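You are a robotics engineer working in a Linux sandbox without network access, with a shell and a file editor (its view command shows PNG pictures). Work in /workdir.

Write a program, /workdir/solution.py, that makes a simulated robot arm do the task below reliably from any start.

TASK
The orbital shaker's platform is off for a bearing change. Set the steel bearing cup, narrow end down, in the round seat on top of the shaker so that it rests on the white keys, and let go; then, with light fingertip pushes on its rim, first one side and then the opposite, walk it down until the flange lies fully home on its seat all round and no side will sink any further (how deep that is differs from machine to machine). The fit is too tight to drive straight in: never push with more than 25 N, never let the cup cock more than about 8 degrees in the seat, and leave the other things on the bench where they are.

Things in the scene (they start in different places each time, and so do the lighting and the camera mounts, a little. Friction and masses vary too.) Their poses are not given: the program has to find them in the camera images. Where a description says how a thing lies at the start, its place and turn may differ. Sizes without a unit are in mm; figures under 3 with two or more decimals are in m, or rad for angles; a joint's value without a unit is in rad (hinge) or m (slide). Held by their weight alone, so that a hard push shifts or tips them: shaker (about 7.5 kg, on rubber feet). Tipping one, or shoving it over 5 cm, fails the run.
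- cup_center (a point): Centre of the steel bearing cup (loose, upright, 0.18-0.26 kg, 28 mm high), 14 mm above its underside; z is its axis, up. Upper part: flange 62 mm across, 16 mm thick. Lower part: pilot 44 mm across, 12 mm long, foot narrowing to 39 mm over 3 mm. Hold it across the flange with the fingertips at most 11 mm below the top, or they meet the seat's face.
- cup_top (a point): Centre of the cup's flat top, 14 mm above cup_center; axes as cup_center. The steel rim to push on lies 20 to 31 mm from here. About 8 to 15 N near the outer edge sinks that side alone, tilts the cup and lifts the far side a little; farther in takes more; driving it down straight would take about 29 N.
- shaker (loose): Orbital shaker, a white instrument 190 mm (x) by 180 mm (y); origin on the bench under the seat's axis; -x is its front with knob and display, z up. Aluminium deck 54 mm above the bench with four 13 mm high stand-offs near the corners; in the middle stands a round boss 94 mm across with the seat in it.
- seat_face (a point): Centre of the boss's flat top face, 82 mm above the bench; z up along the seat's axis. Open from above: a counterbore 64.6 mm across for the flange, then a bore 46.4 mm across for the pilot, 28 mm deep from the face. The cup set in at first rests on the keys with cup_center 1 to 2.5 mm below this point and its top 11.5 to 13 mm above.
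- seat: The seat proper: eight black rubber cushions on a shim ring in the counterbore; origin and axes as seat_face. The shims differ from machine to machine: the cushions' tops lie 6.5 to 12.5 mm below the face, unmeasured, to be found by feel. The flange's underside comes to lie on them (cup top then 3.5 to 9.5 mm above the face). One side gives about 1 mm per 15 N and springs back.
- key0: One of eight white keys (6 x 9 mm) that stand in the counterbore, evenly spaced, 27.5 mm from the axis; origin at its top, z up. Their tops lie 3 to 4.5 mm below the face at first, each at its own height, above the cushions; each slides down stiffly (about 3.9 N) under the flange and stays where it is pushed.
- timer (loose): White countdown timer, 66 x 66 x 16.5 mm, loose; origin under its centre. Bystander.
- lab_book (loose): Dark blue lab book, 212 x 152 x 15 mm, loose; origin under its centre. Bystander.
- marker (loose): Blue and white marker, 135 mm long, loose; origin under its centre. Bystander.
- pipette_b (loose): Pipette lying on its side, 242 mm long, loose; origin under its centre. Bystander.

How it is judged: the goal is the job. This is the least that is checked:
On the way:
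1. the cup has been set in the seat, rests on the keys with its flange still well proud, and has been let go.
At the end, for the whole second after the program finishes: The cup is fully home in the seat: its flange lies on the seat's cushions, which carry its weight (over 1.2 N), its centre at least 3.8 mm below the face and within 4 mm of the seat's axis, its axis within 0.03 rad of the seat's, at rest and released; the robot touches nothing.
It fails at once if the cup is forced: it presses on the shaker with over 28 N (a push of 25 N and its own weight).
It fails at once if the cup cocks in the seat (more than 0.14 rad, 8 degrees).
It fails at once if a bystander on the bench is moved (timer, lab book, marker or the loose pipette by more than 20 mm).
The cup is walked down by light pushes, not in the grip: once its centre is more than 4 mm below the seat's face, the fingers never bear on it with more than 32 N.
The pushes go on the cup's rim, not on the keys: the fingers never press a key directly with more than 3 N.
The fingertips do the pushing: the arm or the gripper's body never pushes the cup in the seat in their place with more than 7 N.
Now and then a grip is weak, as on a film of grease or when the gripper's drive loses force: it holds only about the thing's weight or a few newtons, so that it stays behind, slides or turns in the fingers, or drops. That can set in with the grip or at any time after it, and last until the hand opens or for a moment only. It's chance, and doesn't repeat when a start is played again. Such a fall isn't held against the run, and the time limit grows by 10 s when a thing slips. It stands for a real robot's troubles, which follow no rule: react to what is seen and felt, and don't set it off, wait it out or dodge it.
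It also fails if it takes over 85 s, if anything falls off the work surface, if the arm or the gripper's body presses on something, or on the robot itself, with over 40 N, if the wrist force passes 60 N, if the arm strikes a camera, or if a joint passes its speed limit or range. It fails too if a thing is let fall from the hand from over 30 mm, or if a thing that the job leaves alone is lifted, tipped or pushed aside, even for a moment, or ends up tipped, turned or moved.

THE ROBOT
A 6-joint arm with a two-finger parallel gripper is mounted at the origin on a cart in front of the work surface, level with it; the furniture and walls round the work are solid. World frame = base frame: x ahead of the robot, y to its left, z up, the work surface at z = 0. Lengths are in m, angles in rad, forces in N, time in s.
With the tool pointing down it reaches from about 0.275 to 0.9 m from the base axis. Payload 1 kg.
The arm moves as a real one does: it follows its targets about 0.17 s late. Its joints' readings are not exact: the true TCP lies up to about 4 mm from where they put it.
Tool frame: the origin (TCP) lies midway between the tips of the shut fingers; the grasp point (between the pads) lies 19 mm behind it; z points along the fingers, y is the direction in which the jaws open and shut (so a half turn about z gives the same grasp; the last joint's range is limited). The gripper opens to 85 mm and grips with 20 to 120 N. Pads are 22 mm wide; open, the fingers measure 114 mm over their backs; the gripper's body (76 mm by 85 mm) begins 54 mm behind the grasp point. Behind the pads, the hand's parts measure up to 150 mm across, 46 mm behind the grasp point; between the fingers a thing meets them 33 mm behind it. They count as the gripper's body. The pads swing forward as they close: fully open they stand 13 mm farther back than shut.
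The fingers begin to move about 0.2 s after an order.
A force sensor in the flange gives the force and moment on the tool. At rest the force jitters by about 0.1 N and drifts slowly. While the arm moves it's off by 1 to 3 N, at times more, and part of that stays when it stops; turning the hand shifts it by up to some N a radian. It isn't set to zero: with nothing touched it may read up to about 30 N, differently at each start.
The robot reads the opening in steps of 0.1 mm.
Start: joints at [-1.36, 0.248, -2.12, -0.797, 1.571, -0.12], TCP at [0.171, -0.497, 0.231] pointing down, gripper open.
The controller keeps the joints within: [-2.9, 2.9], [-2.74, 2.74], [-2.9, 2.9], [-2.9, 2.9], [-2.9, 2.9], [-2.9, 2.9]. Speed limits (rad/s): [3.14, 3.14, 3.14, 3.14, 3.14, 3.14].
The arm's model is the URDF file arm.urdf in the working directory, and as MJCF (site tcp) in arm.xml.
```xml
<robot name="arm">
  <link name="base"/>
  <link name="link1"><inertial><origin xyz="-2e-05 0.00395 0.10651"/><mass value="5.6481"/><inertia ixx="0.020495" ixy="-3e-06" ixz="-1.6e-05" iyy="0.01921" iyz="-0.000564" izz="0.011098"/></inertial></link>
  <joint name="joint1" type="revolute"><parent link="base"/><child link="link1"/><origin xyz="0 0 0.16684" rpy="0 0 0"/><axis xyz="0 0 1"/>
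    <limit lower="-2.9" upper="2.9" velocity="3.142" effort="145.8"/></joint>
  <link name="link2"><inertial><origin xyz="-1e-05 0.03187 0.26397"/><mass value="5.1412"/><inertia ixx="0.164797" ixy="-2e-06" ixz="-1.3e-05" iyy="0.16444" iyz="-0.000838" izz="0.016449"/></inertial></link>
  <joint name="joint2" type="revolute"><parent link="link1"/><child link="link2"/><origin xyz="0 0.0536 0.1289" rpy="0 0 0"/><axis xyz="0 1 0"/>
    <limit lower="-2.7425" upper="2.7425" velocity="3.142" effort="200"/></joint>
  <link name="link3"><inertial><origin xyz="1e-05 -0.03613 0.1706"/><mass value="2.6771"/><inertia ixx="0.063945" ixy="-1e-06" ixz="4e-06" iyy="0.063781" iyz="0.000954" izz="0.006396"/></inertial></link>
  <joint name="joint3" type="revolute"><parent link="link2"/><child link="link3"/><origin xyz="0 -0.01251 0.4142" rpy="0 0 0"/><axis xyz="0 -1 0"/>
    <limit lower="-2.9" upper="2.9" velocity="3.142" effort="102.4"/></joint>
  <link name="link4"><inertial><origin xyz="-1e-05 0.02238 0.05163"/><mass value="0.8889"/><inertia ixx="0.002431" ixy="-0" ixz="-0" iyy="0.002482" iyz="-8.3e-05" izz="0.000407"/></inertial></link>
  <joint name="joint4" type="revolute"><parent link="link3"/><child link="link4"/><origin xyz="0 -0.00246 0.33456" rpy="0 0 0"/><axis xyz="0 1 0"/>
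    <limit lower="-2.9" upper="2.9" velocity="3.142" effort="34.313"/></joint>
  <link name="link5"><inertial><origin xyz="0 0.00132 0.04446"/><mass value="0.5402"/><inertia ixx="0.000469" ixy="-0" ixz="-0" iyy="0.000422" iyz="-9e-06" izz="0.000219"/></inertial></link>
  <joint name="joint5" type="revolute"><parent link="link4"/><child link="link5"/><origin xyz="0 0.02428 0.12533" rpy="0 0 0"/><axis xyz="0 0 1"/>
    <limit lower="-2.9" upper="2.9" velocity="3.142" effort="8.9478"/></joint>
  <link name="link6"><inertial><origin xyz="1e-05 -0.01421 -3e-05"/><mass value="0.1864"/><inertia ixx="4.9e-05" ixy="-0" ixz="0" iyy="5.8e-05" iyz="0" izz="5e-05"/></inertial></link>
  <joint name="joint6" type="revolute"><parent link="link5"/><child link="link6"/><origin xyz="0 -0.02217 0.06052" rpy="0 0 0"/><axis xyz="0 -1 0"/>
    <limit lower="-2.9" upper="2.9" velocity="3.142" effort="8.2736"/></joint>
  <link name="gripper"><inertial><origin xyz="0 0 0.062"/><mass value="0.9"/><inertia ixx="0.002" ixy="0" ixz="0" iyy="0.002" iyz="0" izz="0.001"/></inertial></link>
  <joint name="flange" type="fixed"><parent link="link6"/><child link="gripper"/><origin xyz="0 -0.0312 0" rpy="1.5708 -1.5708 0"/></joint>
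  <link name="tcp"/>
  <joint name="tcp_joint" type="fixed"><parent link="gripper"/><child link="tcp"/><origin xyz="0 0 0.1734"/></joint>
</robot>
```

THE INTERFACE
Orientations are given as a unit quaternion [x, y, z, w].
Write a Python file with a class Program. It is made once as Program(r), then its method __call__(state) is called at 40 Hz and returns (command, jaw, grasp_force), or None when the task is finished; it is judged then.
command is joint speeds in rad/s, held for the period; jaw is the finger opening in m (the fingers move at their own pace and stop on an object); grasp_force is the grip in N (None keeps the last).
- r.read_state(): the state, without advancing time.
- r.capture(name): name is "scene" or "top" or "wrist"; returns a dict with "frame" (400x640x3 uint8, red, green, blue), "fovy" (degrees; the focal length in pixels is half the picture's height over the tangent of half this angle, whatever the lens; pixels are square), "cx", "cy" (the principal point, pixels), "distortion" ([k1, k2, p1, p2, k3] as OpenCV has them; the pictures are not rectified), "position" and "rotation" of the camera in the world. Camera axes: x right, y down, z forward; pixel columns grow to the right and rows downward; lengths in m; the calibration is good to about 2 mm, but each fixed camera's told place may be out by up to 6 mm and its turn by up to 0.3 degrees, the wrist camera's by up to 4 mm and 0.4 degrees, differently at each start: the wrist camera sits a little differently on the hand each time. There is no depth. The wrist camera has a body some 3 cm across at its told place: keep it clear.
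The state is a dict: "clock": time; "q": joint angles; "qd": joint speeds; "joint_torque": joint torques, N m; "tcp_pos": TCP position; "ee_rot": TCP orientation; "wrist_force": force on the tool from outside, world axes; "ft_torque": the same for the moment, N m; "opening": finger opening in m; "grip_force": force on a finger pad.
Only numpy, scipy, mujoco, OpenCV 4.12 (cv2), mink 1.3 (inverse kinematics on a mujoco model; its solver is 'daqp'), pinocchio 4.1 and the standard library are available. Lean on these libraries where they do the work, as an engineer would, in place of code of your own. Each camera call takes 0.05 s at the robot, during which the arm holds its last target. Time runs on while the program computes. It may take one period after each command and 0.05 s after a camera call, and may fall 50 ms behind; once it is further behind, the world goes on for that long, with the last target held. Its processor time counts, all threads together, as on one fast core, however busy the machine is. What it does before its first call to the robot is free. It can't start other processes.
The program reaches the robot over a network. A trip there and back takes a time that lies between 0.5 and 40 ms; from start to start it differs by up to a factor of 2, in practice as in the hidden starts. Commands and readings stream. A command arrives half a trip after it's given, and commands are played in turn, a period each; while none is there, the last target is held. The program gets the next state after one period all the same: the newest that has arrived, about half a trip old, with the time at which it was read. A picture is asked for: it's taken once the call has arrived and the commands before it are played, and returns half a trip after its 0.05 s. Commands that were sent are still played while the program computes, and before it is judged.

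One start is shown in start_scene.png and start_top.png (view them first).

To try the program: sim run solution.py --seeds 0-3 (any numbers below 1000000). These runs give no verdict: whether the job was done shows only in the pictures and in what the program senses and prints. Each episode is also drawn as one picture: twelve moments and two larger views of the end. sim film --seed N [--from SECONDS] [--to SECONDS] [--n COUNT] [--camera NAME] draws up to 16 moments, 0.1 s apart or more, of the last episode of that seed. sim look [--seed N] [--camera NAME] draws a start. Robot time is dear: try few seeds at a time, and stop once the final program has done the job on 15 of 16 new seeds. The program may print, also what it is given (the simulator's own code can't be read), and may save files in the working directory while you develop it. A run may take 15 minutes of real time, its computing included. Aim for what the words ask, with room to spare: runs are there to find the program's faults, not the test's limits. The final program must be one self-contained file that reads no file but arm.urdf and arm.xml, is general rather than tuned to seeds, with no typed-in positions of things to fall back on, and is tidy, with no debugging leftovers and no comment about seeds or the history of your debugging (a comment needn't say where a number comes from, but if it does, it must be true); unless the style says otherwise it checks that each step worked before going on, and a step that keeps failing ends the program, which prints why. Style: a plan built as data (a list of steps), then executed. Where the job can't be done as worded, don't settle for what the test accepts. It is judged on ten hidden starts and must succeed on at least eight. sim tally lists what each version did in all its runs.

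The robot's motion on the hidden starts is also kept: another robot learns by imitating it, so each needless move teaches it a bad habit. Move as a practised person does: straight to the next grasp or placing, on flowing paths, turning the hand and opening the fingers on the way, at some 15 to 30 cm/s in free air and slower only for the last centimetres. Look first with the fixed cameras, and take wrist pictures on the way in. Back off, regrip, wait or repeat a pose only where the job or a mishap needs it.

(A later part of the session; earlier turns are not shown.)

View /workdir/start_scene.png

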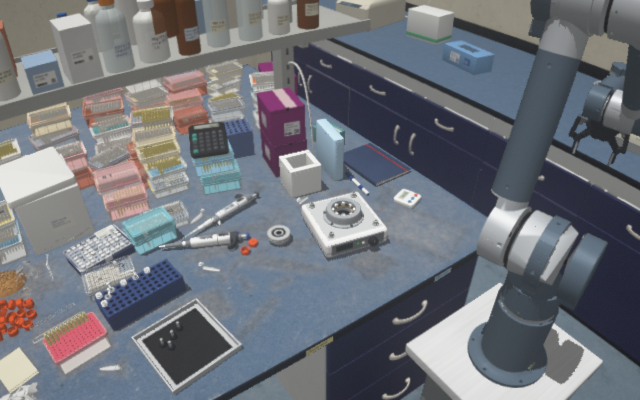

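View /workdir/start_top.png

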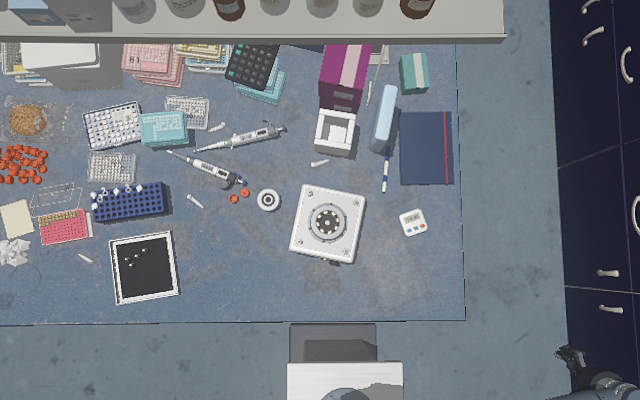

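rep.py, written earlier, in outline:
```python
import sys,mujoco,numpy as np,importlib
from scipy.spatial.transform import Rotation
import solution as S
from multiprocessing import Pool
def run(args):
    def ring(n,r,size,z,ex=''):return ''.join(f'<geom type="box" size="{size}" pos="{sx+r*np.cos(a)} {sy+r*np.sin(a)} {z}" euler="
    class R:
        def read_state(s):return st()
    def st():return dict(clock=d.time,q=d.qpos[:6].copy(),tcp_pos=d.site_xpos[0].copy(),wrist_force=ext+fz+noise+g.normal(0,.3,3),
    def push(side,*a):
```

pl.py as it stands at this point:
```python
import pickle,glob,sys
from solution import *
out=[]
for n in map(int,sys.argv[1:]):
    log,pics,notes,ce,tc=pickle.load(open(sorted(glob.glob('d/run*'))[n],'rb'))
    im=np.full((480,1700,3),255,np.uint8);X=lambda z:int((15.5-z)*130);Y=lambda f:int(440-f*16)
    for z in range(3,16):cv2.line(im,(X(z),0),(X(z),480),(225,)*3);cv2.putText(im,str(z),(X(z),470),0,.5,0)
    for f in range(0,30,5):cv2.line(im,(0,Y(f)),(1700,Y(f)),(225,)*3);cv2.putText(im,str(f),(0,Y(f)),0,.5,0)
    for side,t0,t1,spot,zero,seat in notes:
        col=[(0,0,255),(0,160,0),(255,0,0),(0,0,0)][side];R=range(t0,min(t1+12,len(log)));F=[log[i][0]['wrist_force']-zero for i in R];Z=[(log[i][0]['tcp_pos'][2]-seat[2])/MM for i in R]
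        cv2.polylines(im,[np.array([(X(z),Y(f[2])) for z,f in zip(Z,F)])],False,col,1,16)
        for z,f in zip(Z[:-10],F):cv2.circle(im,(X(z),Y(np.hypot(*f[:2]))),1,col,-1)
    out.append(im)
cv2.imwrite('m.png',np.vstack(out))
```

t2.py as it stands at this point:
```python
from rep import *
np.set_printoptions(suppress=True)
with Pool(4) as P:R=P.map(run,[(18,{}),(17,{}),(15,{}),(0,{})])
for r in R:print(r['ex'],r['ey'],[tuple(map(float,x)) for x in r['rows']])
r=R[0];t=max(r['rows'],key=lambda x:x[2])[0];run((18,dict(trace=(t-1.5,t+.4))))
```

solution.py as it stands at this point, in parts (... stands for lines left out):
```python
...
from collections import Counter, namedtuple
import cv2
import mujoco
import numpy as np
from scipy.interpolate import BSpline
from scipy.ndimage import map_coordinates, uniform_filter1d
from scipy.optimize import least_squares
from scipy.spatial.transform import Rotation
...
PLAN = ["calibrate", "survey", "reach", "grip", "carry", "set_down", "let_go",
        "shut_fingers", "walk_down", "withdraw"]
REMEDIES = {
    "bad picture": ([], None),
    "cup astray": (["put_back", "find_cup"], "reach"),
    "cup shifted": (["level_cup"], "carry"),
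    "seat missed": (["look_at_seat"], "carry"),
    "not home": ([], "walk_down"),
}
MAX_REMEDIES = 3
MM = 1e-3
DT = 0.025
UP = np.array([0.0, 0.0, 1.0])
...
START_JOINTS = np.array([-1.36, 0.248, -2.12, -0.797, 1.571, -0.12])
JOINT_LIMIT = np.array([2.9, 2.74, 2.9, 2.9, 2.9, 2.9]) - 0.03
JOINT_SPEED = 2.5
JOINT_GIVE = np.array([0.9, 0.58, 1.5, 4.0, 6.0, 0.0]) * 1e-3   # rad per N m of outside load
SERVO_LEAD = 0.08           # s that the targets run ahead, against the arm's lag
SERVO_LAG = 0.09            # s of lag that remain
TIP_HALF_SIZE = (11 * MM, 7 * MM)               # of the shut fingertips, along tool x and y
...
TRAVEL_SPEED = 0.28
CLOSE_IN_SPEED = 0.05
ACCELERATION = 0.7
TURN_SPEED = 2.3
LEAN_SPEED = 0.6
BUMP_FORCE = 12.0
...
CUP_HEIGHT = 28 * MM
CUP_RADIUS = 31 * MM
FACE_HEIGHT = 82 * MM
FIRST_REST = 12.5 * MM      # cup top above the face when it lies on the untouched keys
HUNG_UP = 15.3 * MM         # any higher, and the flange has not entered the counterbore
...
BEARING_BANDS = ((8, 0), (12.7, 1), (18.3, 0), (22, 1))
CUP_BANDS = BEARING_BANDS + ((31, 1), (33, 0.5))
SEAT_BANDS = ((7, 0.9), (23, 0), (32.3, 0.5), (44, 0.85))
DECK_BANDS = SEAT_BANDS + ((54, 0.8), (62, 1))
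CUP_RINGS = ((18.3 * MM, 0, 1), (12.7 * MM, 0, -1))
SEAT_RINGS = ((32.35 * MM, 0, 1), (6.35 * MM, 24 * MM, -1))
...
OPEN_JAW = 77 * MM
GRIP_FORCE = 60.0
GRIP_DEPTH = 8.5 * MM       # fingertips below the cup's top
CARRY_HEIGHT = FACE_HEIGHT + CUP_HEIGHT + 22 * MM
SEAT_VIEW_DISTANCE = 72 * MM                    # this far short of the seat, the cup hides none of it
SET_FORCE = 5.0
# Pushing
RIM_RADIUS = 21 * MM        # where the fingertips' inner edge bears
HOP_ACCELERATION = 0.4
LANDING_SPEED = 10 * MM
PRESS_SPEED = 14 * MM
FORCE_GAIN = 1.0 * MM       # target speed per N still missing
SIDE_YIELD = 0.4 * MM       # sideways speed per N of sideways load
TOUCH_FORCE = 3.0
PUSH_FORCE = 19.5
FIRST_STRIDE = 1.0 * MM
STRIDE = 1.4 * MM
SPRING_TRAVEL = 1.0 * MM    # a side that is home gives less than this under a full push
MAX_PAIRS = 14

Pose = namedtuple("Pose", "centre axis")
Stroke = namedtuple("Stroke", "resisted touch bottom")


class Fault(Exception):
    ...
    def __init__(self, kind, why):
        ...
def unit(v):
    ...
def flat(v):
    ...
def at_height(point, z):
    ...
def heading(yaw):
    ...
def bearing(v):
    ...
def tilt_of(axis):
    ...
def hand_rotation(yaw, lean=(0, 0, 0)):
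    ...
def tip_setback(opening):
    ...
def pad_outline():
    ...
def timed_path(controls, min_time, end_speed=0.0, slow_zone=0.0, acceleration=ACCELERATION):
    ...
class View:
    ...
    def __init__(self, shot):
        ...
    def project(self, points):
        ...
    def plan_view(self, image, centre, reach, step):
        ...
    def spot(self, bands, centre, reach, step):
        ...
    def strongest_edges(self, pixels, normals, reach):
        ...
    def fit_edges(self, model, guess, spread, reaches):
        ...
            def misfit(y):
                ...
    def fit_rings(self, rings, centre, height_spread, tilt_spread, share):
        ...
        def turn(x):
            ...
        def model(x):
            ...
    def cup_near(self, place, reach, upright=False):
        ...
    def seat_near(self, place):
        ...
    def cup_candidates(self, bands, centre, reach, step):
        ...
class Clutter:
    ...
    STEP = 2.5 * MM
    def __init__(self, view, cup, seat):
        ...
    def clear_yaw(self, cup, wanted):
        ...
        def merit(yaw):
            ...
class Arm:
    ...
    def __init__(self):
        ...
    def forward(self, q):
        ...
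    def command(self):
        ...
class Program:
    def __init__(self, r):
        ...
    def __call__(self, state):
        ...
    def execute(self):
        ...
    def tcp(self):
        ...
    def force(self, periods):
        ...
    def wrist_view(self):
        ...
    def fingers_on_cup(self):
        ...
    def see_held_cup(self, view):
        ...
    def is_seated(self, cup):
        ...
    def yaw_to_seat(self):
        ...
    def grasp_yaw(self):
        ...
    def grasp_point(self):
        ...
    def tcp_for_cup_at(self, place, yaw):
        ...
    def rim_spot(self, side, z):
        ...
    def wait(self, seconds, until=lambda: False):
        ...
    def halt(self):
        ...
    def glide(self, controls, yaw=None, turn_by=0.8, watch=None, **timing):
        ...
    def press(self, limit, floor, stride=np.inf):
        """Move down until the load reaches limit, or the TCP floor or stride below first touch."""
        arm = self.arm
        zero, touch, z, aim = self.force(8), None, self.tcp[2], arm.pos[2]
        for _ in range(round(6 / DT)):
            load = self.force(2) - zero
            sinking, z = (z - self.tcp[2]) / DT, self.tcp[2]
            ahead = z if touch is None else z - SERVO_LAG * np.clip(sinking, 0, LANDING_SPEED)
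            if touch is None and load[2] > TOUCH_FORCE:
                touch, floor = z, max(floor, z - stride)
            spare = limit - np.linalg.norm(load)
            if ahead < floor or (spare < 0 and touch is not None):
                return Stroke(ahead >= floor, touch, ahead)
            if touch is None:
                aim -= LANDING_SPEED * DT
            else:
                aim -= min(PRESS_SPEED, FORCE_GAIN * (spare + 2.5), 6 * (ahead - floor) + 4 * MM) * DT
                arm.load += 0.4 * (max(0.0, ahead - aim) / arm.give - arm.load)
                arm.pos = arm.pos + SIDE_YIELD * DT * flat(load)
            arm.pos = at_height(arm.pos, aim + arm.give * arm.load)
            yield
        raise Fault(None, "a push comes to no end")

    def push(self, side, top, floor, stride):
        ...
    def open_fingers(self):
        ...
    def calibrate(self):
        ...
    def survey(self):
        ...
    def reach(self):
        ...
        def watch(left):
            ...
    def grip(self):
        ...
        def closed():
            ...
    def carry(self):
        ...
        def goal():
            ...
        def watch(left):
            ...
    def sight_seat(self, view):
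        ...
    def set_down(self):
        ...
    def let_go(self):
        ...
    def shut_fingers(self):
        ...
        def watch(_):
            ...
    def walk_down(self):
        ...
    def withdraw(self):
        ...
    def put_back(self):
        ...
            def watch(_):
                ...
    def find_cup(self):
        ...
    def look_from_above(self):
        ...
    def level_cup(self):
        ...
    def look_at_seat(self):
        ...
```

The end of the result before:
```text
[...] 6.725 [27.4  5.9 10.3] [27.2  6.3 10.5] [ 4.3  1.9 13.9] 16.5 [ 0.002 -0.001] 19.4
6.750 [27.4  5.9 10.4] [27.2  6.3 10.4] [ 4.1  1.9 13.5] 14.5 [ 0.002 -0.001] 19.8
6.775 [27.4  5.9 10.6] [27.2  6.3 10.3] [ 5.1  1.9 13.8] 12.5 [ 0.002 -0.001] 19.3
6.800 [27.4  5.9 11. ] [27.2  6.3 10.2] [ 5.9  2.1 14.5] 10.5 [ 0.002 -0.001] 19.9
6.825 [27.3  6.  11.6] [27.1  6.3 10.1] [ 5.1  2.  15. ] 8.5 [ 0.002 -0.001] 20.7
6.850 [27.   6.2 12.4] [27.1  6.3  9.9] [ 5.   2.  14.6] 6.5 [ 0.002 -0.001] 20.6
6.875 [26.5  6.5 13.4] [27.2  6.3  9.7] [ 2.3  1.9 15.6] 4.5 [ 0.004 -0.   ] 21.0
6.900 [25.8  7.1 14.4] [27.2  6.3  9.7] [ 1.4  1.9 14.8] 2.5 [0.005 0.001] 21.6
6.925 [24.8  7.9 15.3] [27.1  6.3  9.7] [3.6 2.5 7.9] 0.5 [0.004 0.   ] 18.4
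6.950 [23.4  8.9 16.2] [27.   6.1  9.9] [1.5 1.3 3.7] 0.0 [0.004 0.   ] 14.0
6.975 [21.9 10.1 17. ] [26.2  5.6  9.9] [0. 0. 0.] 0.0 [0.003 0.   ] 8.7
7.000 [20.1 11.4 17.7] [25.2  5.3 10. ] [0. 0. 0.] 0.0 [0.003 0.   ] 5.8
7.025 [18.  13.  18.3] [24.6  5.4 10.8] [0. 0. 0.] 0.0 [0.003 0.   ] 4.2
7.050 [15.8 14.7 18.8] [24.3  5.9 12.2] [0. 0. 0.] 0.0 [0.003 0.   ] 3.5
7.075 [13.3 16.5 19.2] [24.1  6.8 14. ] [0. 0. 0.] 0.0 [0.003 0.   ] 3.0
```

```bash
cd /workdir; export OMP_NUM_THREADS=1 OPENBLAS_NUM_THREADS=1; python -c "
from rep import *
np.set_printoptions(suppress=True)
run((18,dict(trace=(4.2,5.2))))"
```

```text
4.225 [-28.   -5.   11.2] [-27.4  -4.8  11.8] [1.8 0.6 4.5] 12.9 [-0.002 -0.002] 8.7
4.250 [-28.   -5.   11.2] [-27.5  -4.9  11.8] [1.8 0.6 4.5] 13.9 [-0.002 -0.002] 7.6
4.275 [-28.   -5.   11.2] [-27.7  -4.9  11.7] [2.3 0.7 6.3] 14.7 [-0.003 -0.002] 8.0
4.300 [-28.   -4.9  11.2] [-27.7  -4.9  11.7] [2.  0.6 8.7] 15.6 [-0.002 -0.002] 9.0
4.325 [-27.9  -4.9  11.2] [-27.7  -4.9  11.7] [ 0.7  0.5 11.5] 16.3 [-0.002 -0.002] 11.1
4.350 [-27.9  -4.9  11.2] [-27.7  -4.9  11.7] [ 0.7  0.3 12.6] 17.0 [-0.002 -0.002] 12.9
4.375 [-27.9  -4.9  11.3] [-27.7  -4.9  11.7] [ 0.6  0.2 13.3] 17.7 [-0.002 -0.002] 14.2
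4.400 [-27.9  -4.8  11.3] [-27.7  -4.9  11.6] [ 1.9  0.4 12.1] 18.3 [-0.003 -0.002] 14.8
4.425 [-27.9  -4.8  11.2] [-27.8  -4.9  11.6] [ 1.5 -0.1 13.9] 18.7 [-0.003 -0.001] 15.8
4.450 [-27.9  -4.8  11.2] [-27.8  -4.9  11.5] [ 1.  -0.1 14.3] 19.1 [-0.003 -0.002] 16.1
4.475 [-27.9  -4.8  11.1] [-27.8  -4.9  11.5] [ 1.2  0.3 15.2] 19.4 [-0.002 -0.002] 16.6
4.500 [-27.8  -4.8  11. ] [-27.8  -4.9  11.4] [ 1.3  0.2 15. ] 19.7 [-0.004 -0.002] 17.1
4.525 [-27.8  -4.8  10.9] [-27.8  -5.   11.3] [ 1.8  0.  14.4] 19.9 [-0.007 -0.003] 17.3
4.550 [-27.8  -4.8  10.8] [-27.9  -5.   11.3] [ 2.   0.2 14.2] 20.2 [-0.009 -0.004] 17.4
4.575 [-27.8  -4.8  10.6] [-28.   -5.   11.1] [ 1.8 -0.  14.9] 20.3 [-0.015 -0.005] 17.2
4.600 [-27.8  -4.8  10.5] [-28.1  -5.   11. ] [ 2.  -0.2 15.5] 20.2 [-0.021 -0.006] 17.7
4.625 [-27.8  -4.8  10.5] [-28.3  -5.   10.7] [ 2.6 -0.2 15.6] 18.2 [-0.034 -0.008] 17.8
4.650 [-27.8  -4.8  10.6] [-28.6  -5.1  10.3] [ 2.5 -0.4 15.3] 16.2 [-0.051 -0.01 ] 17.6
4.675 [-27.8  -4.8  10.8] [-28.9  -5.1   9.9] [ 2.7 -0.2 14.4] 14.2 [-0.068 -0.012] 17.5
4.700 [-27.7  -4.8  11.2] [-29.2  -5.1   9.6] [ 2.6 -0.2 14.4] 12.2 [-0.085 -0.015] 17.2
4.725 [-27.6  -4.7  11.8] [-29.6  -5.2   9.2] [ 3.3 -0.3 13.3] 10.2 [-0.101 -0.018] 16.5
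4.750 [-27.3  -4.7  12.6] [-29.9  -5.3   8.8] [ 2.7 -0.4 14. ] 8.2 [-0.115 -0.021] 16.3
4.775 [-26.7  -4.6  13.6] [-30.1  -5.3   8.5] [ 1.6 -0.3 13.9] 6.2 [-0.126 -0.023] 16.2
4.800 [-25.8  -4.4  14.6] [-30.3  -5.3   8.2] [ 1.  -0.4 13.6] 4.2 [-0.132 -0.024] 16.0
4.825 [-24.6  -4.1  15.6] [-30.2  -5.3   8.3] [ 0.2 -0.5  7.6] 2.2 [-0.128 -0.024] 14.6
4.850 [-23.   -3.8  16.5] [-30.3  -5.3   8.5] [1.  0.  2.5] 0.2 [-0.125 -0.024] 10.7
4.875 [-21.1  -3.4  17.4] [-30.6  -5.3   8.7] [0. 0. 0.] 0.0 [-0.112 -0.023] 7.1
4.900 [-18.9  -3.   18.2] [-30.9  -5.4   9.1] [0.2 0.  0.5] 0.0 [-0.093 -0.026] 5.0
4.925 [-16.4  -2.5  18.8] [-30.6  -5.5  10. ] [0. 0. 0.] 0.0 [-0.081 -0.026] 3.8
4.950 [-13.6  -2.   19.4] [-29.5  -5.4  11.3] [0. 0. 0.] 0.0 [-0.083 -0.026] 3.2
4.975 [-10.6  -1.4  19.9] [-27.5  -5.1  13.2] [0. 0. 0.] 0.0 [-0.083 -0.026] 2.9
5.000 [-7.3 -0.7 20.4] [-24.8  -4.6  15.2] [0. 0. 0.] 0.0 [-0.083 -0.026] 2.7
5.025 [-3.9 -0.  20.7] [-21.7  -3.9  17.1] [0. 0. 0.] 0.0 [-0.083 -0.026] 2.6
5.050 [-0.4  0.7 20.9] [-18.3  -3.2  18.9] [0. 0. 0.] 0.0 [-0.083 -0.026] 2.6
5.075 [ 3.1  1.4 21.1] [-14.9  -2.5  20.3] [0. 0. 0.] 0.0 [-0.083 -0.026] 2.5
5.100 [ 6.5  2.  21.2] [-11.3  -1.7  21.5] [0. 0. 0.] 0.0 [-0.083 -0.026] 2.5
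5.125 [ 9.7  2.7 21.2] [-7.7 -0.9 22.5] [0. 0. 0.] 0.0 [-0.083 -0.026] 2.5
5.150 [12.6  3.2 21.2] [-4.1 -0.2 23.1] [0. 0. 0.] 0.0 [-0.083 -0.026] 2.5
5.175 [15.2  3.8 21.1] [-0.5  0.6 23.5] [0. 0. 0.] 0.0 [-0.083 -0.026] 2.5
```

```bash
cd /workdir; export OMP_NUM_THREADS=1 OPENBLAS_NUM_THREADS=1; python pl.py -2 -1; python - <<'E'
s=open('/workdir/solution.py').read()
s=s.replace("""                return Stroke(ahead >= floor, touch, ahead)
""","""                if ahead < floor:
                    arm.load = max(0.0, arm.load - LET_OFF)     # or the wound-up arm would go on pushing
                return Stroke(ahead >= floor, touch, ahead)
""")
s=s.replace("""                aim -= min(PRESS_SPEED, FORCE_GAIN * (spare + 2.5), 6 * (ahead - floor) + 4 * MM) * DT
""","""                creep = CREEP_SPEED + 3 * (ahead - floor)
                speed = min(PRESS_SPEED, FORCE_GAIN * (spare + 2.5), creep + FORCE_GAIN * 2 * max(0, EASY_FORCE - load[2]))
                aim -= (speed - DAMPING * max(0.0, sinking - creep)) * DT
""")
s=s.replace("TOUCH_FORCE = 3.0","TOUCH_FORCE = 3.0\nEASY_FORCE = 8.0\nLET_OFF = 6.0\nCREEP_SPEED = 2 * MM\nDAMPING = 1.0")
open('/workdir/solution.py','w').write(s)
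E
cat > t2.py <<'E'
from rep import *
for o in({},dict(LET_OFF=0),dict(DAMPING=0),dict(EASY_FORCE=6.),dict(rel=0)):
    R=batch(o,20);print(np.sort([r['tilt'] for r in R]).round(3)[-6:])
E
python t2.py
```

View /workdir/m.png

```text
{} t 34.689/43.875 n 15.100/18.000 tilt 0.069/0.113 F 24.336/25.943 lat 6.824/9.013 nsum 29.372/33.085 carry 1.000/1.000 proud -0.236/-0.190
[0.077 0.079 0.08  0.085 0.096 0.113]
{'LET_OFF': 0} t 33.916/40.700 n 14.850/18.000 tilt 0.072/0.112 F 24.254/25.922 lat 6.838/9.589 nsum 28.889/32.505 carry 1.000/1.000 proud -0.240/-0.166
[0.072 0.085 0.088 0.097 0.109 0.112]
{'DAMPING': 0} t 34.621/45.275 n 15.200/20.000 tilt 0.073/0.113 F 24.259/26.071 lat 7.097/9.957 nsum 29.175/34.555 carry 1.000/1.000 proud -0.244/-0.145
[0.089 0.089 0.09  0.094 0.099 0.113]
{'EASY_FORCE': 6.0} t 36.872/45.800 n 15.300/20.000 tilt 0.069/0.113 F 23.969/25.777 lat 6.596/8.740 nsum 28.872/34.252 carry 1.000/1.000 proud -0.222/-0.151
[0.077 0.082 0.084 0.09  0.094 0.113]
{'rel': 0} t 35.235/44.350 n 15.150/19.000 tilt 0.078/0.114 F 24.247/25.771 lat 6.930/9.640 nsum 29.462/34.365 carry 1.000/1.000 proud -0.225/-0.083
[0.094 0.095 0.096 0.098 0.099 0.114]
```

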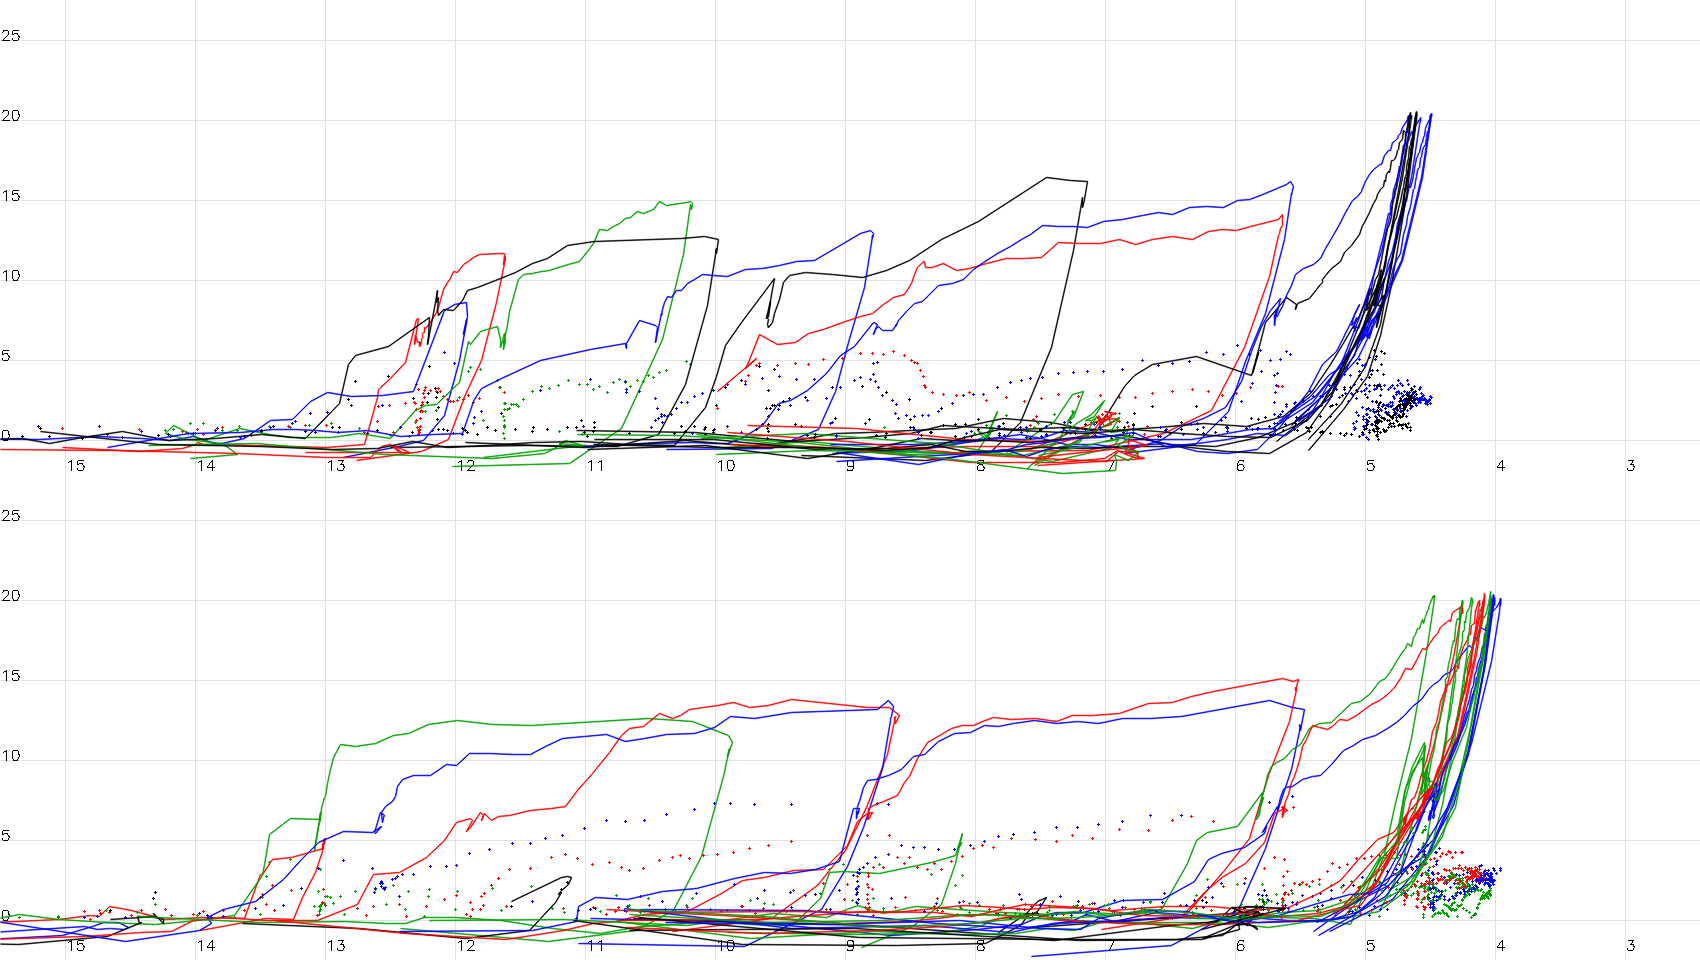

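```bash
cd /workdir; export OMP_NUM_THREADS=1 OPENBLAS_NUM_THREADS=1; sed -i 's/np.clip(sinking, 0, LANDING_SPEED)/np.clip(sinking, 0, PRESS_SPEED)/' solution.py; cat > t2.py <<'E'
from rep import *
np.set_printoptions(suppress=True)
R=batch({},28);R.sort(key=lambda r:-r['tilt'])
for r in R[:4]:print(r['seed'],r['ex'],r['ey'],[tuple(map(float,x)) for x in r['rows']])
r=R[0];t=max(r['rows'],key=lambda x:x[2])[0];run((r['seed'],dict(trace=(t-2.4,t-.4))))
E
python t2.py;  cat solution.py devtail.py | sed 's/^TILT=False/TILT=True/' > dev.py; sim run dev.py --seeds 4-5; python pl.py -2 -1
```

View /workdir/m.png

```text
{} t 33.156/43.875 n 14.571/20.000 tilt 0.067/0.113 F 24.485/26.668 lat 6.792/9.013 nsum 29.828/34.848 carry 1.000/1.000 proud -0.236/-0.163
0 -0.32040807796713744 0.1541365864290346 [(0.8, 0.0, 0.015, 3.7, 11.29), (2.2, 2.0, 0.016, 5.8, 11.18), (4.3, 1.0, 0.052, 16.4, 9.86), (6.8, 3.0, 0.113, 16.8, 9.78), (9.2, 0.0, 0.045, 17.2, 8.45), (12.0, 2.0, 0.06, 15.4, 8.38), (13.8, 1.0, 0.017, 16.5, 7.01), (17.0, 3.0, 0.025, 18.4, 7.04), (19.3, 0.0, 0.039, 19.1, 5.62), (22.0, 2.0, 0.05, 17.7, 5.63), (24.4, 1.0, 0.032, 17.9, 4.17), (27.0, 3.0, 0.04, 17.8, 4.15), (29.5, 0.0, 0.031, 18.9, 2.96), (32.1, 2.0, 0.036, 22.4, 3.09), (34.2, 1.0, 0.011, 23.3, 2.89), (36.7, 3.0, 0.008, 22.8, 2.81), (39.0, 0.0, 0.009, 24.3, 2.79), (41.4, 2.0, 0.011, 24.4, 2.89)]
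19 -0.20548932120312066 0.4288476749908477 [(1.0, 0.0, 0.006, 2.3, 10.95), (2.3, 2.0, 0.014, 5.8, 11.01), (4.3, 1.0, 0.056, 16.8, 9.24), (6.7, 3.0, 0.097, 17.8, 9.41), (9.3, 0.0, 0.035, 17.8, 7.96), (11.8, 2.0, 0.052, 17.7, 7.98), (14.3, 1.0, 0.017, 20.5, 7.26), (16.9, 3.0, 0.022, 25.3, 7.58), (19.4, 0.0, 0.007, 24.2, 7.1), (21.7, 2.0, 0.01, 24.5, 7.35)]
18 -0.46102216231558824 0.48756595497903854 [(1.2, 0.0, 0.034, 8.3, 11.4), (2.7, 2.0, 0.02, 9.1, 11.4), (4.8, 1.0, 0.033, 15.5, 9.74), (7.1, 3.0, 0.096, 15.5, 9.77), (9.3, 0.0, 0.044, 15.5, 8.24), (11.9, 2.0, 0.05, 15.9, 8.34), (14.1, 1.0, 0.034, 16.9, 6.89), (16.6, 3.0, 0.04, 17.9, 6.91), (18.9, 0.0, 0.039, 19.0, 5.46), (21.4, 2.0, 0.055, 17.5, 5.31), (23.6, 1.0, 0.027, 18.6, 4.06), (26.3, 3.0, 0.035, 18.4, 3.96), (28.8, 0.0, 0.024, 19.1, 3.14), (31.5, 2.0, 0.032, 23.6, 3.02), (33.5, 1.0, 0.009, 24.2, 2.77), (35.8, 3.0, 0.011, 21.9, 2.95), (37.9, 0.0, 0.009, 22.4, 2.83), (40.2, 2.0, 0.011, 23.9, 2.64)]
1 0.1521253517157945 1.4824871285357337 [(1.0, 0.0, 0.011, 4.9, 11.04), (2.5, 2.0, 0.014, 9.3, 11.29), (4.9, 1.0, 0.05, 18.3, 9.8), (7.2, 3.0, 0.088, 18.0, 9.82), (9.5, 0.0, 0.036, 17.5, 8.33), (12.1, 2.0, 0.039, 19.5, 8.41), (14.6, 1.0, 0.024, 20.4, 8.01), (16.8, 3.0, 0.021, 24.4, 8.18), (19.0, 0.0, 0.009, 22.9, 8.05), (21.5, 2.0, 0.008, 24.5, 7.84)]
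4.425 [-27.5  -4.   12.7] [-29.7  -4.1   9.3] [-3.5  0.1 15.5] 1.0 [-0.102 -0.018] 18.7
4.450 [-26.9  -3.9  13.7] [-29.7  -4.1   9.3] [-2.9  0.3 12.8] 0.0 [-0.101 -0.018] 17.7
4.475 [-26.   -3.8  14.7] [-29.6  -4.1   9.5] [-1.3  0.6  5.9] 0.0 [-0.1   -0.018] 14.6
4.500 [-24.7  -3.6  15.6] [-29.6  -4.2   9.7] [0.  0.1 0.3] 0.0 [-0.096 -0.018] 9.4
4.525 [-23.   -3.4  16.5] [-29.6  -4.3  10.1] [0.1 0.1 0.4] 0.0 [-0.08  -0.019] 6.1
4.550 [-21.1  -3.1  17.4] [-29.5  -4.5  10.6] [0.1 0.1 0.4] 0.0 [-0.051 -0.021] 4.4
4.575 [-18.9  -2.7  18.1] [-29.1  -4.6  11.4] [0. 0. 0.] 0.0 [-0.037 -0.022] 3.5
4.600 [-16.4  -2.3  18.8] [-28.3  -4.5  12.5] [0. 0. 0.] 0.0 [-0.038 -0.022] 2.9
4.625 [-13.6  -1.9  19.3] [-26.9  -4.3  13.8] [0. 0. 0.] 0.0 [-0.038 -0.022] 2.7
4.650 [-10.5  -1.5  19.8] [-25.   -4.   15.2] [0. 0. 0.] 0.0 [-0.038 -0.022] 2.5
4.675 [-7.2 -0.9 20.2] [-22.5  -3.6  16.6] [0. 0. 0.] 0.0 [-0.038 -0.022] 2.5
4.700 [-3.7 -0.4 20.6] [-19.5  -3.1  18.1] [0. 0. 0.] 0.0 [-0.038 -0.022] 2.4
4.725 [-0.2  0.1 20.8] [-16.2  -2.6  19.6] [0. 0. 0.] 0.0 [-0.038 -0.022] 2.4
4.750 [ 3.3  0.7 21. ] [-12.6  -2.   21. ] [0. 0. 0.] 0.0 [-0.038 -0.021] 2.4
4.775 [ 6.7  1.2 21. ] [-8.8 -1.4 22.2] [0. 0. 0.] 0.0 [-0.038 -0.021] 2.4
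4.800 [ 9.9  1.7 21.1] [-4.8 -0.9 23. ] [0. 0. 0.] 0.0 [-0.038 -0.021] 2.4
4.825 [12.8  2.1 21. ] [-0.9 -0.3 23.5] [0. 0. 0.] 0.0 [-0.038 -0.021] 2.4
4.850 [15.5  2.5 21. ] [ 2.9  0.3 23.6] [0. 0. 0.] 0.0 [-0.038 -0.021] 2.4
4.875 [17.9  2.9 20.9] [ 6.6  0.8 23.5] [0. 0. 0.] 0.0 [-0.038 -0.021] 2.4
4.900 [20.1  3.2 20.7] [10.1  1.3 23.2] [0. 0. 0.] 0.0 [-0.038 -0.021] 2.4
4.925 [22.   3.5 20.5] [13.3  1.8 22.7] [0. 0. 0.] 0.0 [-0.038 -0.021] 2.4
4.950 [23.7  3.8 20.2] [16.2  2.3 22.3] [0. 0. 0.] 0.0 [-0.038 -0.021] 2.4
4.975 [25.1  4.  19.7] [18.6  2.7 21.8] [0. 0. 0.] 0.0 [-0.038 -0.021] 2.4
5.000 [26.2  4.1 19. ] [20.8  3.  21.4] [0. 0. 0.] 0.0 [-0.038 -0.021] 2.4
5.025 [26.9  4.2 18.1] [22.6  3.3 21. ] [0. 0. 0.] 0.0 [-0.038 -0.021] 2.4
5.050 [27.2  4.3 17.1] [24.2  3.6 20.7] [0. 0. 0.] 0.0 [-0.038 -0.021] 2.4
5.075 [27.3  4.3 16.2] [25.7  3.8 20.5] [0. 0. 0.] 0.0 [-0.038 -0.021] 2.4
5.100 [27.4  4.3 15.4] [26.9  4.  20.2] [0. 0. 0.] 0.0 [-0.038 -0.021] 2.4
5.125 [27.4  4.3 14.8] [27.8  4.2 19.6] [0. 0. 0.] 0.0 [-0.038 -0.021] 2.4
5.150 [27.4  4.3 14.3] [28.3  4.3 18.7] [0. 0. 0.] 0.0 [-0.038 -0.021] 2.4
5.175 [27.4  4.3 14.3] [28.5  4.4 17.7] [0. 0. 0.] 0.0 [-0.038 -0.021] 2.4
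5.200 [27.4  4.3 14. ] [28.4  4.4 16.6] [0. 0. 0.] 0.0 [-0.038 -0.021] 2.4
5.225 [27.4  4.3 13.8] [28.   4.5 15.3] [0. 0. 0.] 0.0 [-0.038 -0.021] 2.4
5.250 [27.4  4.3 13.5] [27.3  4.5 14.1] [0. 0. 0.] 0.0 [-0.038 -0.021] 2.4
5.275 [27.4  4.3 13.3] [26.6  4.6 13. ] [0. 0. 0.] 0.0 [-0.038 -0.021] 2.4
5.300 [27.4  4.3 13. ] [26.2  4.8 12.4] [0.5 0.1 3. ] 0.0 [-0.022 -0.013] 3.9
5.325 [27.4  4.3 12.8] [26.3  4.8 12.4] [-0.8 -0.2  1.6] 0.0 [-0.017 -0.009] 4.2
5.350 [27.4  4.3 12.5] [26.6  4.8 12.6] [-0.8 -0.3  1.7] 0.0 [-0.027 -0.017] 4.0
5.375 [27.4  4.3 12.3] [27.1  4.8 13. ] [0. 0. 0.] 0.0 [-0.037 -0.021] 3.5
5.400 [27.4  4.3 12. ] [27.8  4.8 13.5] [0. 0. 0.] 0.0 [-0.038 -0.021] 3.0
5.425 [27.4  4.3 11.8] [28.4  4.8 13.8] [0. 0. 0.] 0.0 [-0.038 -0.021] 2.7
5.450 [27.4  4.3 11.5] [28.9  4.7 14. ] [0. 0. 0.] 0.0 [-0.038 -0.021] 2.5
5.475 [27.4  4.3 11.3] [29.2  4.7 13.9] [0. 0. 0.] 0.0 [-0.038 -0.021] 2.5
5.500 [27.4  4.3 11. ] [29.3  4.6 13.7] [0. 0. 0.] 0.0 [-0.038 -0.021] 2.4
5.525 [27.4  4.3 10.8] [29.2  4.5 13.3] [0. 0. 0.] 0.0 [-0.038 -0.021] 2.4
5.550 [27.4  4.3 10.5] [29.   4.5 12.8] [0.8 0.3 2.3] 0.0 [-0.036 -0.02 ] 2.7
5.575 [27.4  4.3 11.2] [28.9  4.6 12.5] [0.5 0.4 3.1] 2.0 [-0.024 -0.014] 4.0
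5.600 [27.4  4.3 11.2] [29.   4.6 12.3] [0.  0.7 3. ] 2.8 [-0.016 -0.008] 4.7
5.625 [27.4  4.4 11.2] [29.1  4.7 12.2] [-0.1  0.6  3. ] 3.7 [-0.009 -0.003] 5.0
5.650 [27.4  4.4 11.3] [29.3  4.7 12.1] [-1.   0.3  3.6] 4.5 [-0.003 -0.001] 5.5
5.675 [27.4  4.4 11.2] [29.3  4.6 12. ] [0.2 0.3 5.3] 5.0 [ 0.    -0.002] 6.2
5.700 [27.4  4.4 11.1] [29.4  4.6 11.8] [-0.1  0.3  5.4] 5.3 [ 0.001 -0.004] 7.0
5.725 [27.4  4.4 11.2] [29.3  4.5 11.9] [1.  0.6 4.1] 6.3 [-0.    -0.006] 7.1
5.750 [27.4  4.4 11.3] [29.1  4.5 11.9] [1.3 0.6 2.8] 7.3 [-0.001 -0.007] 6.6
5.775 [27.4  4.5 11.3] [28.8  4.4 12. ] [1.3 0.4 2.7] 8.2 [-0.002 -0.006] 6.2
5.800 [27.4  4.5 11.3] [28.5  4.3 11.9] [2.1 0.4 4.2] 8.8 [-0.004 -0.005] 6.0
5.825 [27.4  4.5 11.2] [28.2  4.3 11.9] [2.2 0.3 4.5] 9.5 [-0.004 -0.004] 7.4
5.850 [27.5  4.5 11.2] [28.1  4.3 11.8] [2.4 0.2 4.8] 10.3 [-0.003 -0.004] 8.2
5.875 [27.5  4.5 11.2] [28.1  4.3 11.8] [2.5 0.2 5.1] 11.0 [-0.002 -0.004] 9.0
5.900 [27.5  4.5 11.2] [28.1  4.4 11.8] [ 1.4 -0.   6.1] 11.7 [-0.001 -0.003] 9.6
5.925 [27.6  4.5 11.2] [28.1  4.4 11.7] [ 2.  -0.2  6.6] 12.2 [-0.    -0.002] 9.8
5.950 [27.6  4.5 11.2] [28.1  4.4 11.7] [-0.3 -0.3 11.1] 12.6 [ 0.001 -0.002] 11.3
5.975 [27.6  4.5 11.3] [28.1  4.4 11.7] [ 0.2 -0.3 10.8] 13.1 [ 0.    -0.002] 12.1
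6.000 [27.6  4.5 11.3] [28.1  4.4 11.7] [ 0.5 -0.4 10.9] 13.6 [ 0.    -0.002] 12.7
6.025 [27.6  4.6 11.3] [28.1  4.4 11.7] [ 0.6 -0.3 11.2] 14.1 [ 0.    -0.002] 13.1
6.050 [27.6  4.6 11.3] [28.1  4.4 11.6] [ 0.9 -0.2 11.4] 14.5 [ 0.001 -0.002] 13.5
6.075 [27.6  4.6 11.3] [28.1  4.4 11.6] [ 0.9 -0.1 12. ] 14.9 [ 0.001 -0.002] 14.2
6.100 [27.6  4.6 11.3] [28.1  4.4 11.6] [ 1.2 -0.1 12.1] 15.2 [ 0.001 -0.001] 14.7
6.125 [27.6  4.6 11.3] [28.1  4.4 11.6] [ 1.5 -0.2 12.1] 15.6 [ 0.001 -0.001] 15.2
6.150 [27.6  4.6 11.3] [28.1  4.4 11.6] [ 1.8 -0.2 11.9] 16.0 [ 0.001 -0.001] 15.4
6.175 [27.6  4.6 11.3] [28.1  4.4 11.6] [ 1.8 -0.2 12.1] 16.4 [ 0.001 -0.001] 15.6
6.200 [27.6  4.7 11.3] [28.1  4.4 11.6] [ 2.  -0.2 12.3] 16.7 [ 0.001 -0.001] 15.9
6.225 [27.6  4.7 11.3] [28.1  4.4 11.6] [ 2.1 -0.2 12.6] 17.1 [ 0.001 -0.001] 16.2
6.250 [27.7  4.7 11.3] [28.1  4.4 11.5] [ 2.1 -0.2 13. ] 17.4 [ 0.001 -0.   ] 16.6
6.275 [27.7  4.7 11.2] [28.1  4.4 11.5] [ 1.8 -0.1 13.6] 17.7 [ 0.002 -0.   ] 17.0
6.300 [27.7  4.7 11.2] [28.1  4.4 11.5] [ 1.9 -0.2 13.7] 18.0 [ 0.002 -0.   ] 17.5
6.325 [27.7  4.7 11.2] [28.1  4.4 11.5] [ 2.4 -0.5 13.6] 18.3 [0.002 0.   ] 17.7
6.350 [27.7  4.7 11.1] [28.1  4.5 11.4] [ 2.5 -0.5 13.7] 18.5 [0.002 0.   ] 17.9
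6.375 [27.7  4.7 11.1] [28.   4.5 11.4] [ 1.6 -0.6 13.8] 18.7 [0.002 0.   ] 17.9
seed 4: ran (56.93 s, 0.15 s of it while the program computed)
  peaks (forces smoothed over 0.04 s; joint_speed as a share of its limit): {'wrist_N': 20.92, 'joint_speed': 0.3}
  printed:
    7.7 set True [ 0.313 -0.261 12.085] [-2.577  0.04   5.625] held [  0.431  -0.124 -12.631] [ 0.004 -0.    -1.   ]
    rest [ 0.087 -0.282 12.123] [-0.004 -0.009  1.   ]
    end (array([-1.522, -0.168,  4.932]), array([-0.001,  0.   ,  1.   ]))
    The cup is home.
    0:12.5>11.5@12 2:12.1>11.4@8/0.022 1:11.8>10.1@16/0.064 3:12.8>10.1@13/0.037 0:10.8>8.7@13 2:11.4>8.7@14/0.040 1:9.1>7.3@16/0.066 3:10.0>7.2@13/0.045 0:7.6>5.8@12 2:8.2>5.8@12/0.042 1:6.3>5.0@20/0.046 3:7.0>4.7@20/0.048 0:5.5>4.6@20 2:5.8>4.5@20/0.023 1:5.2>4.6@19/0.022 3:5.1>4.5@20/0.032 0:5.1>4.4@19 2:5.2>4.5@19/0.021
seed 5: ran (54.72 s, 0.16 s of it while the program computed)
  peaks (forces smoothed over 0.04 s; joint_speed as a share of its limit): {'wrist_N': 20.75, 'joint_speed': 0.45}
  printed:
    6.2 set True [ 0.53   0.398 12.73 ] [-2.776  0.099  4.783] held [  0.553  -0.087 -12.962] [ 0.006 -0.006 -1.   ]
    rest [ 0.376  0.217 12.687] [-0.004  0.012  1.   ]
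    end (array([-0.403,  0.197,  4.486]), array([-0.004,  0.002,  1.   ]))
    The cup is home.
    0:13.4>12.2@4 2:13.8>12.3@6/0.003 1:13.2>10.8@13/0.075 3:13.2>10.9@14/0.026 0:11.8>9.4@13 2:11.6>9.4@14/0.030 1:9.8>8.0@13/0.066 3:10.4>8.0@14/0.021 0:8.8>6.5@13 2:8.5>6.5@13/0.030 1:6.9>5.0@12/0.057 3:7.5>5.1@13/0.021 0:5.8>4.1@20 2:5.6>4.1@20/0.032 1:4.9>4.0@20/0.050 3:5.0>4.3@20/0.029 0:4.8>4.0@20 2:4.6>4.0@19/0.032
seed 4 drawn, picture: /workdir/pics/film_11_4.png
seed 5 drawn, picture: /workdir/pics/film_11_5.png
2 run
```

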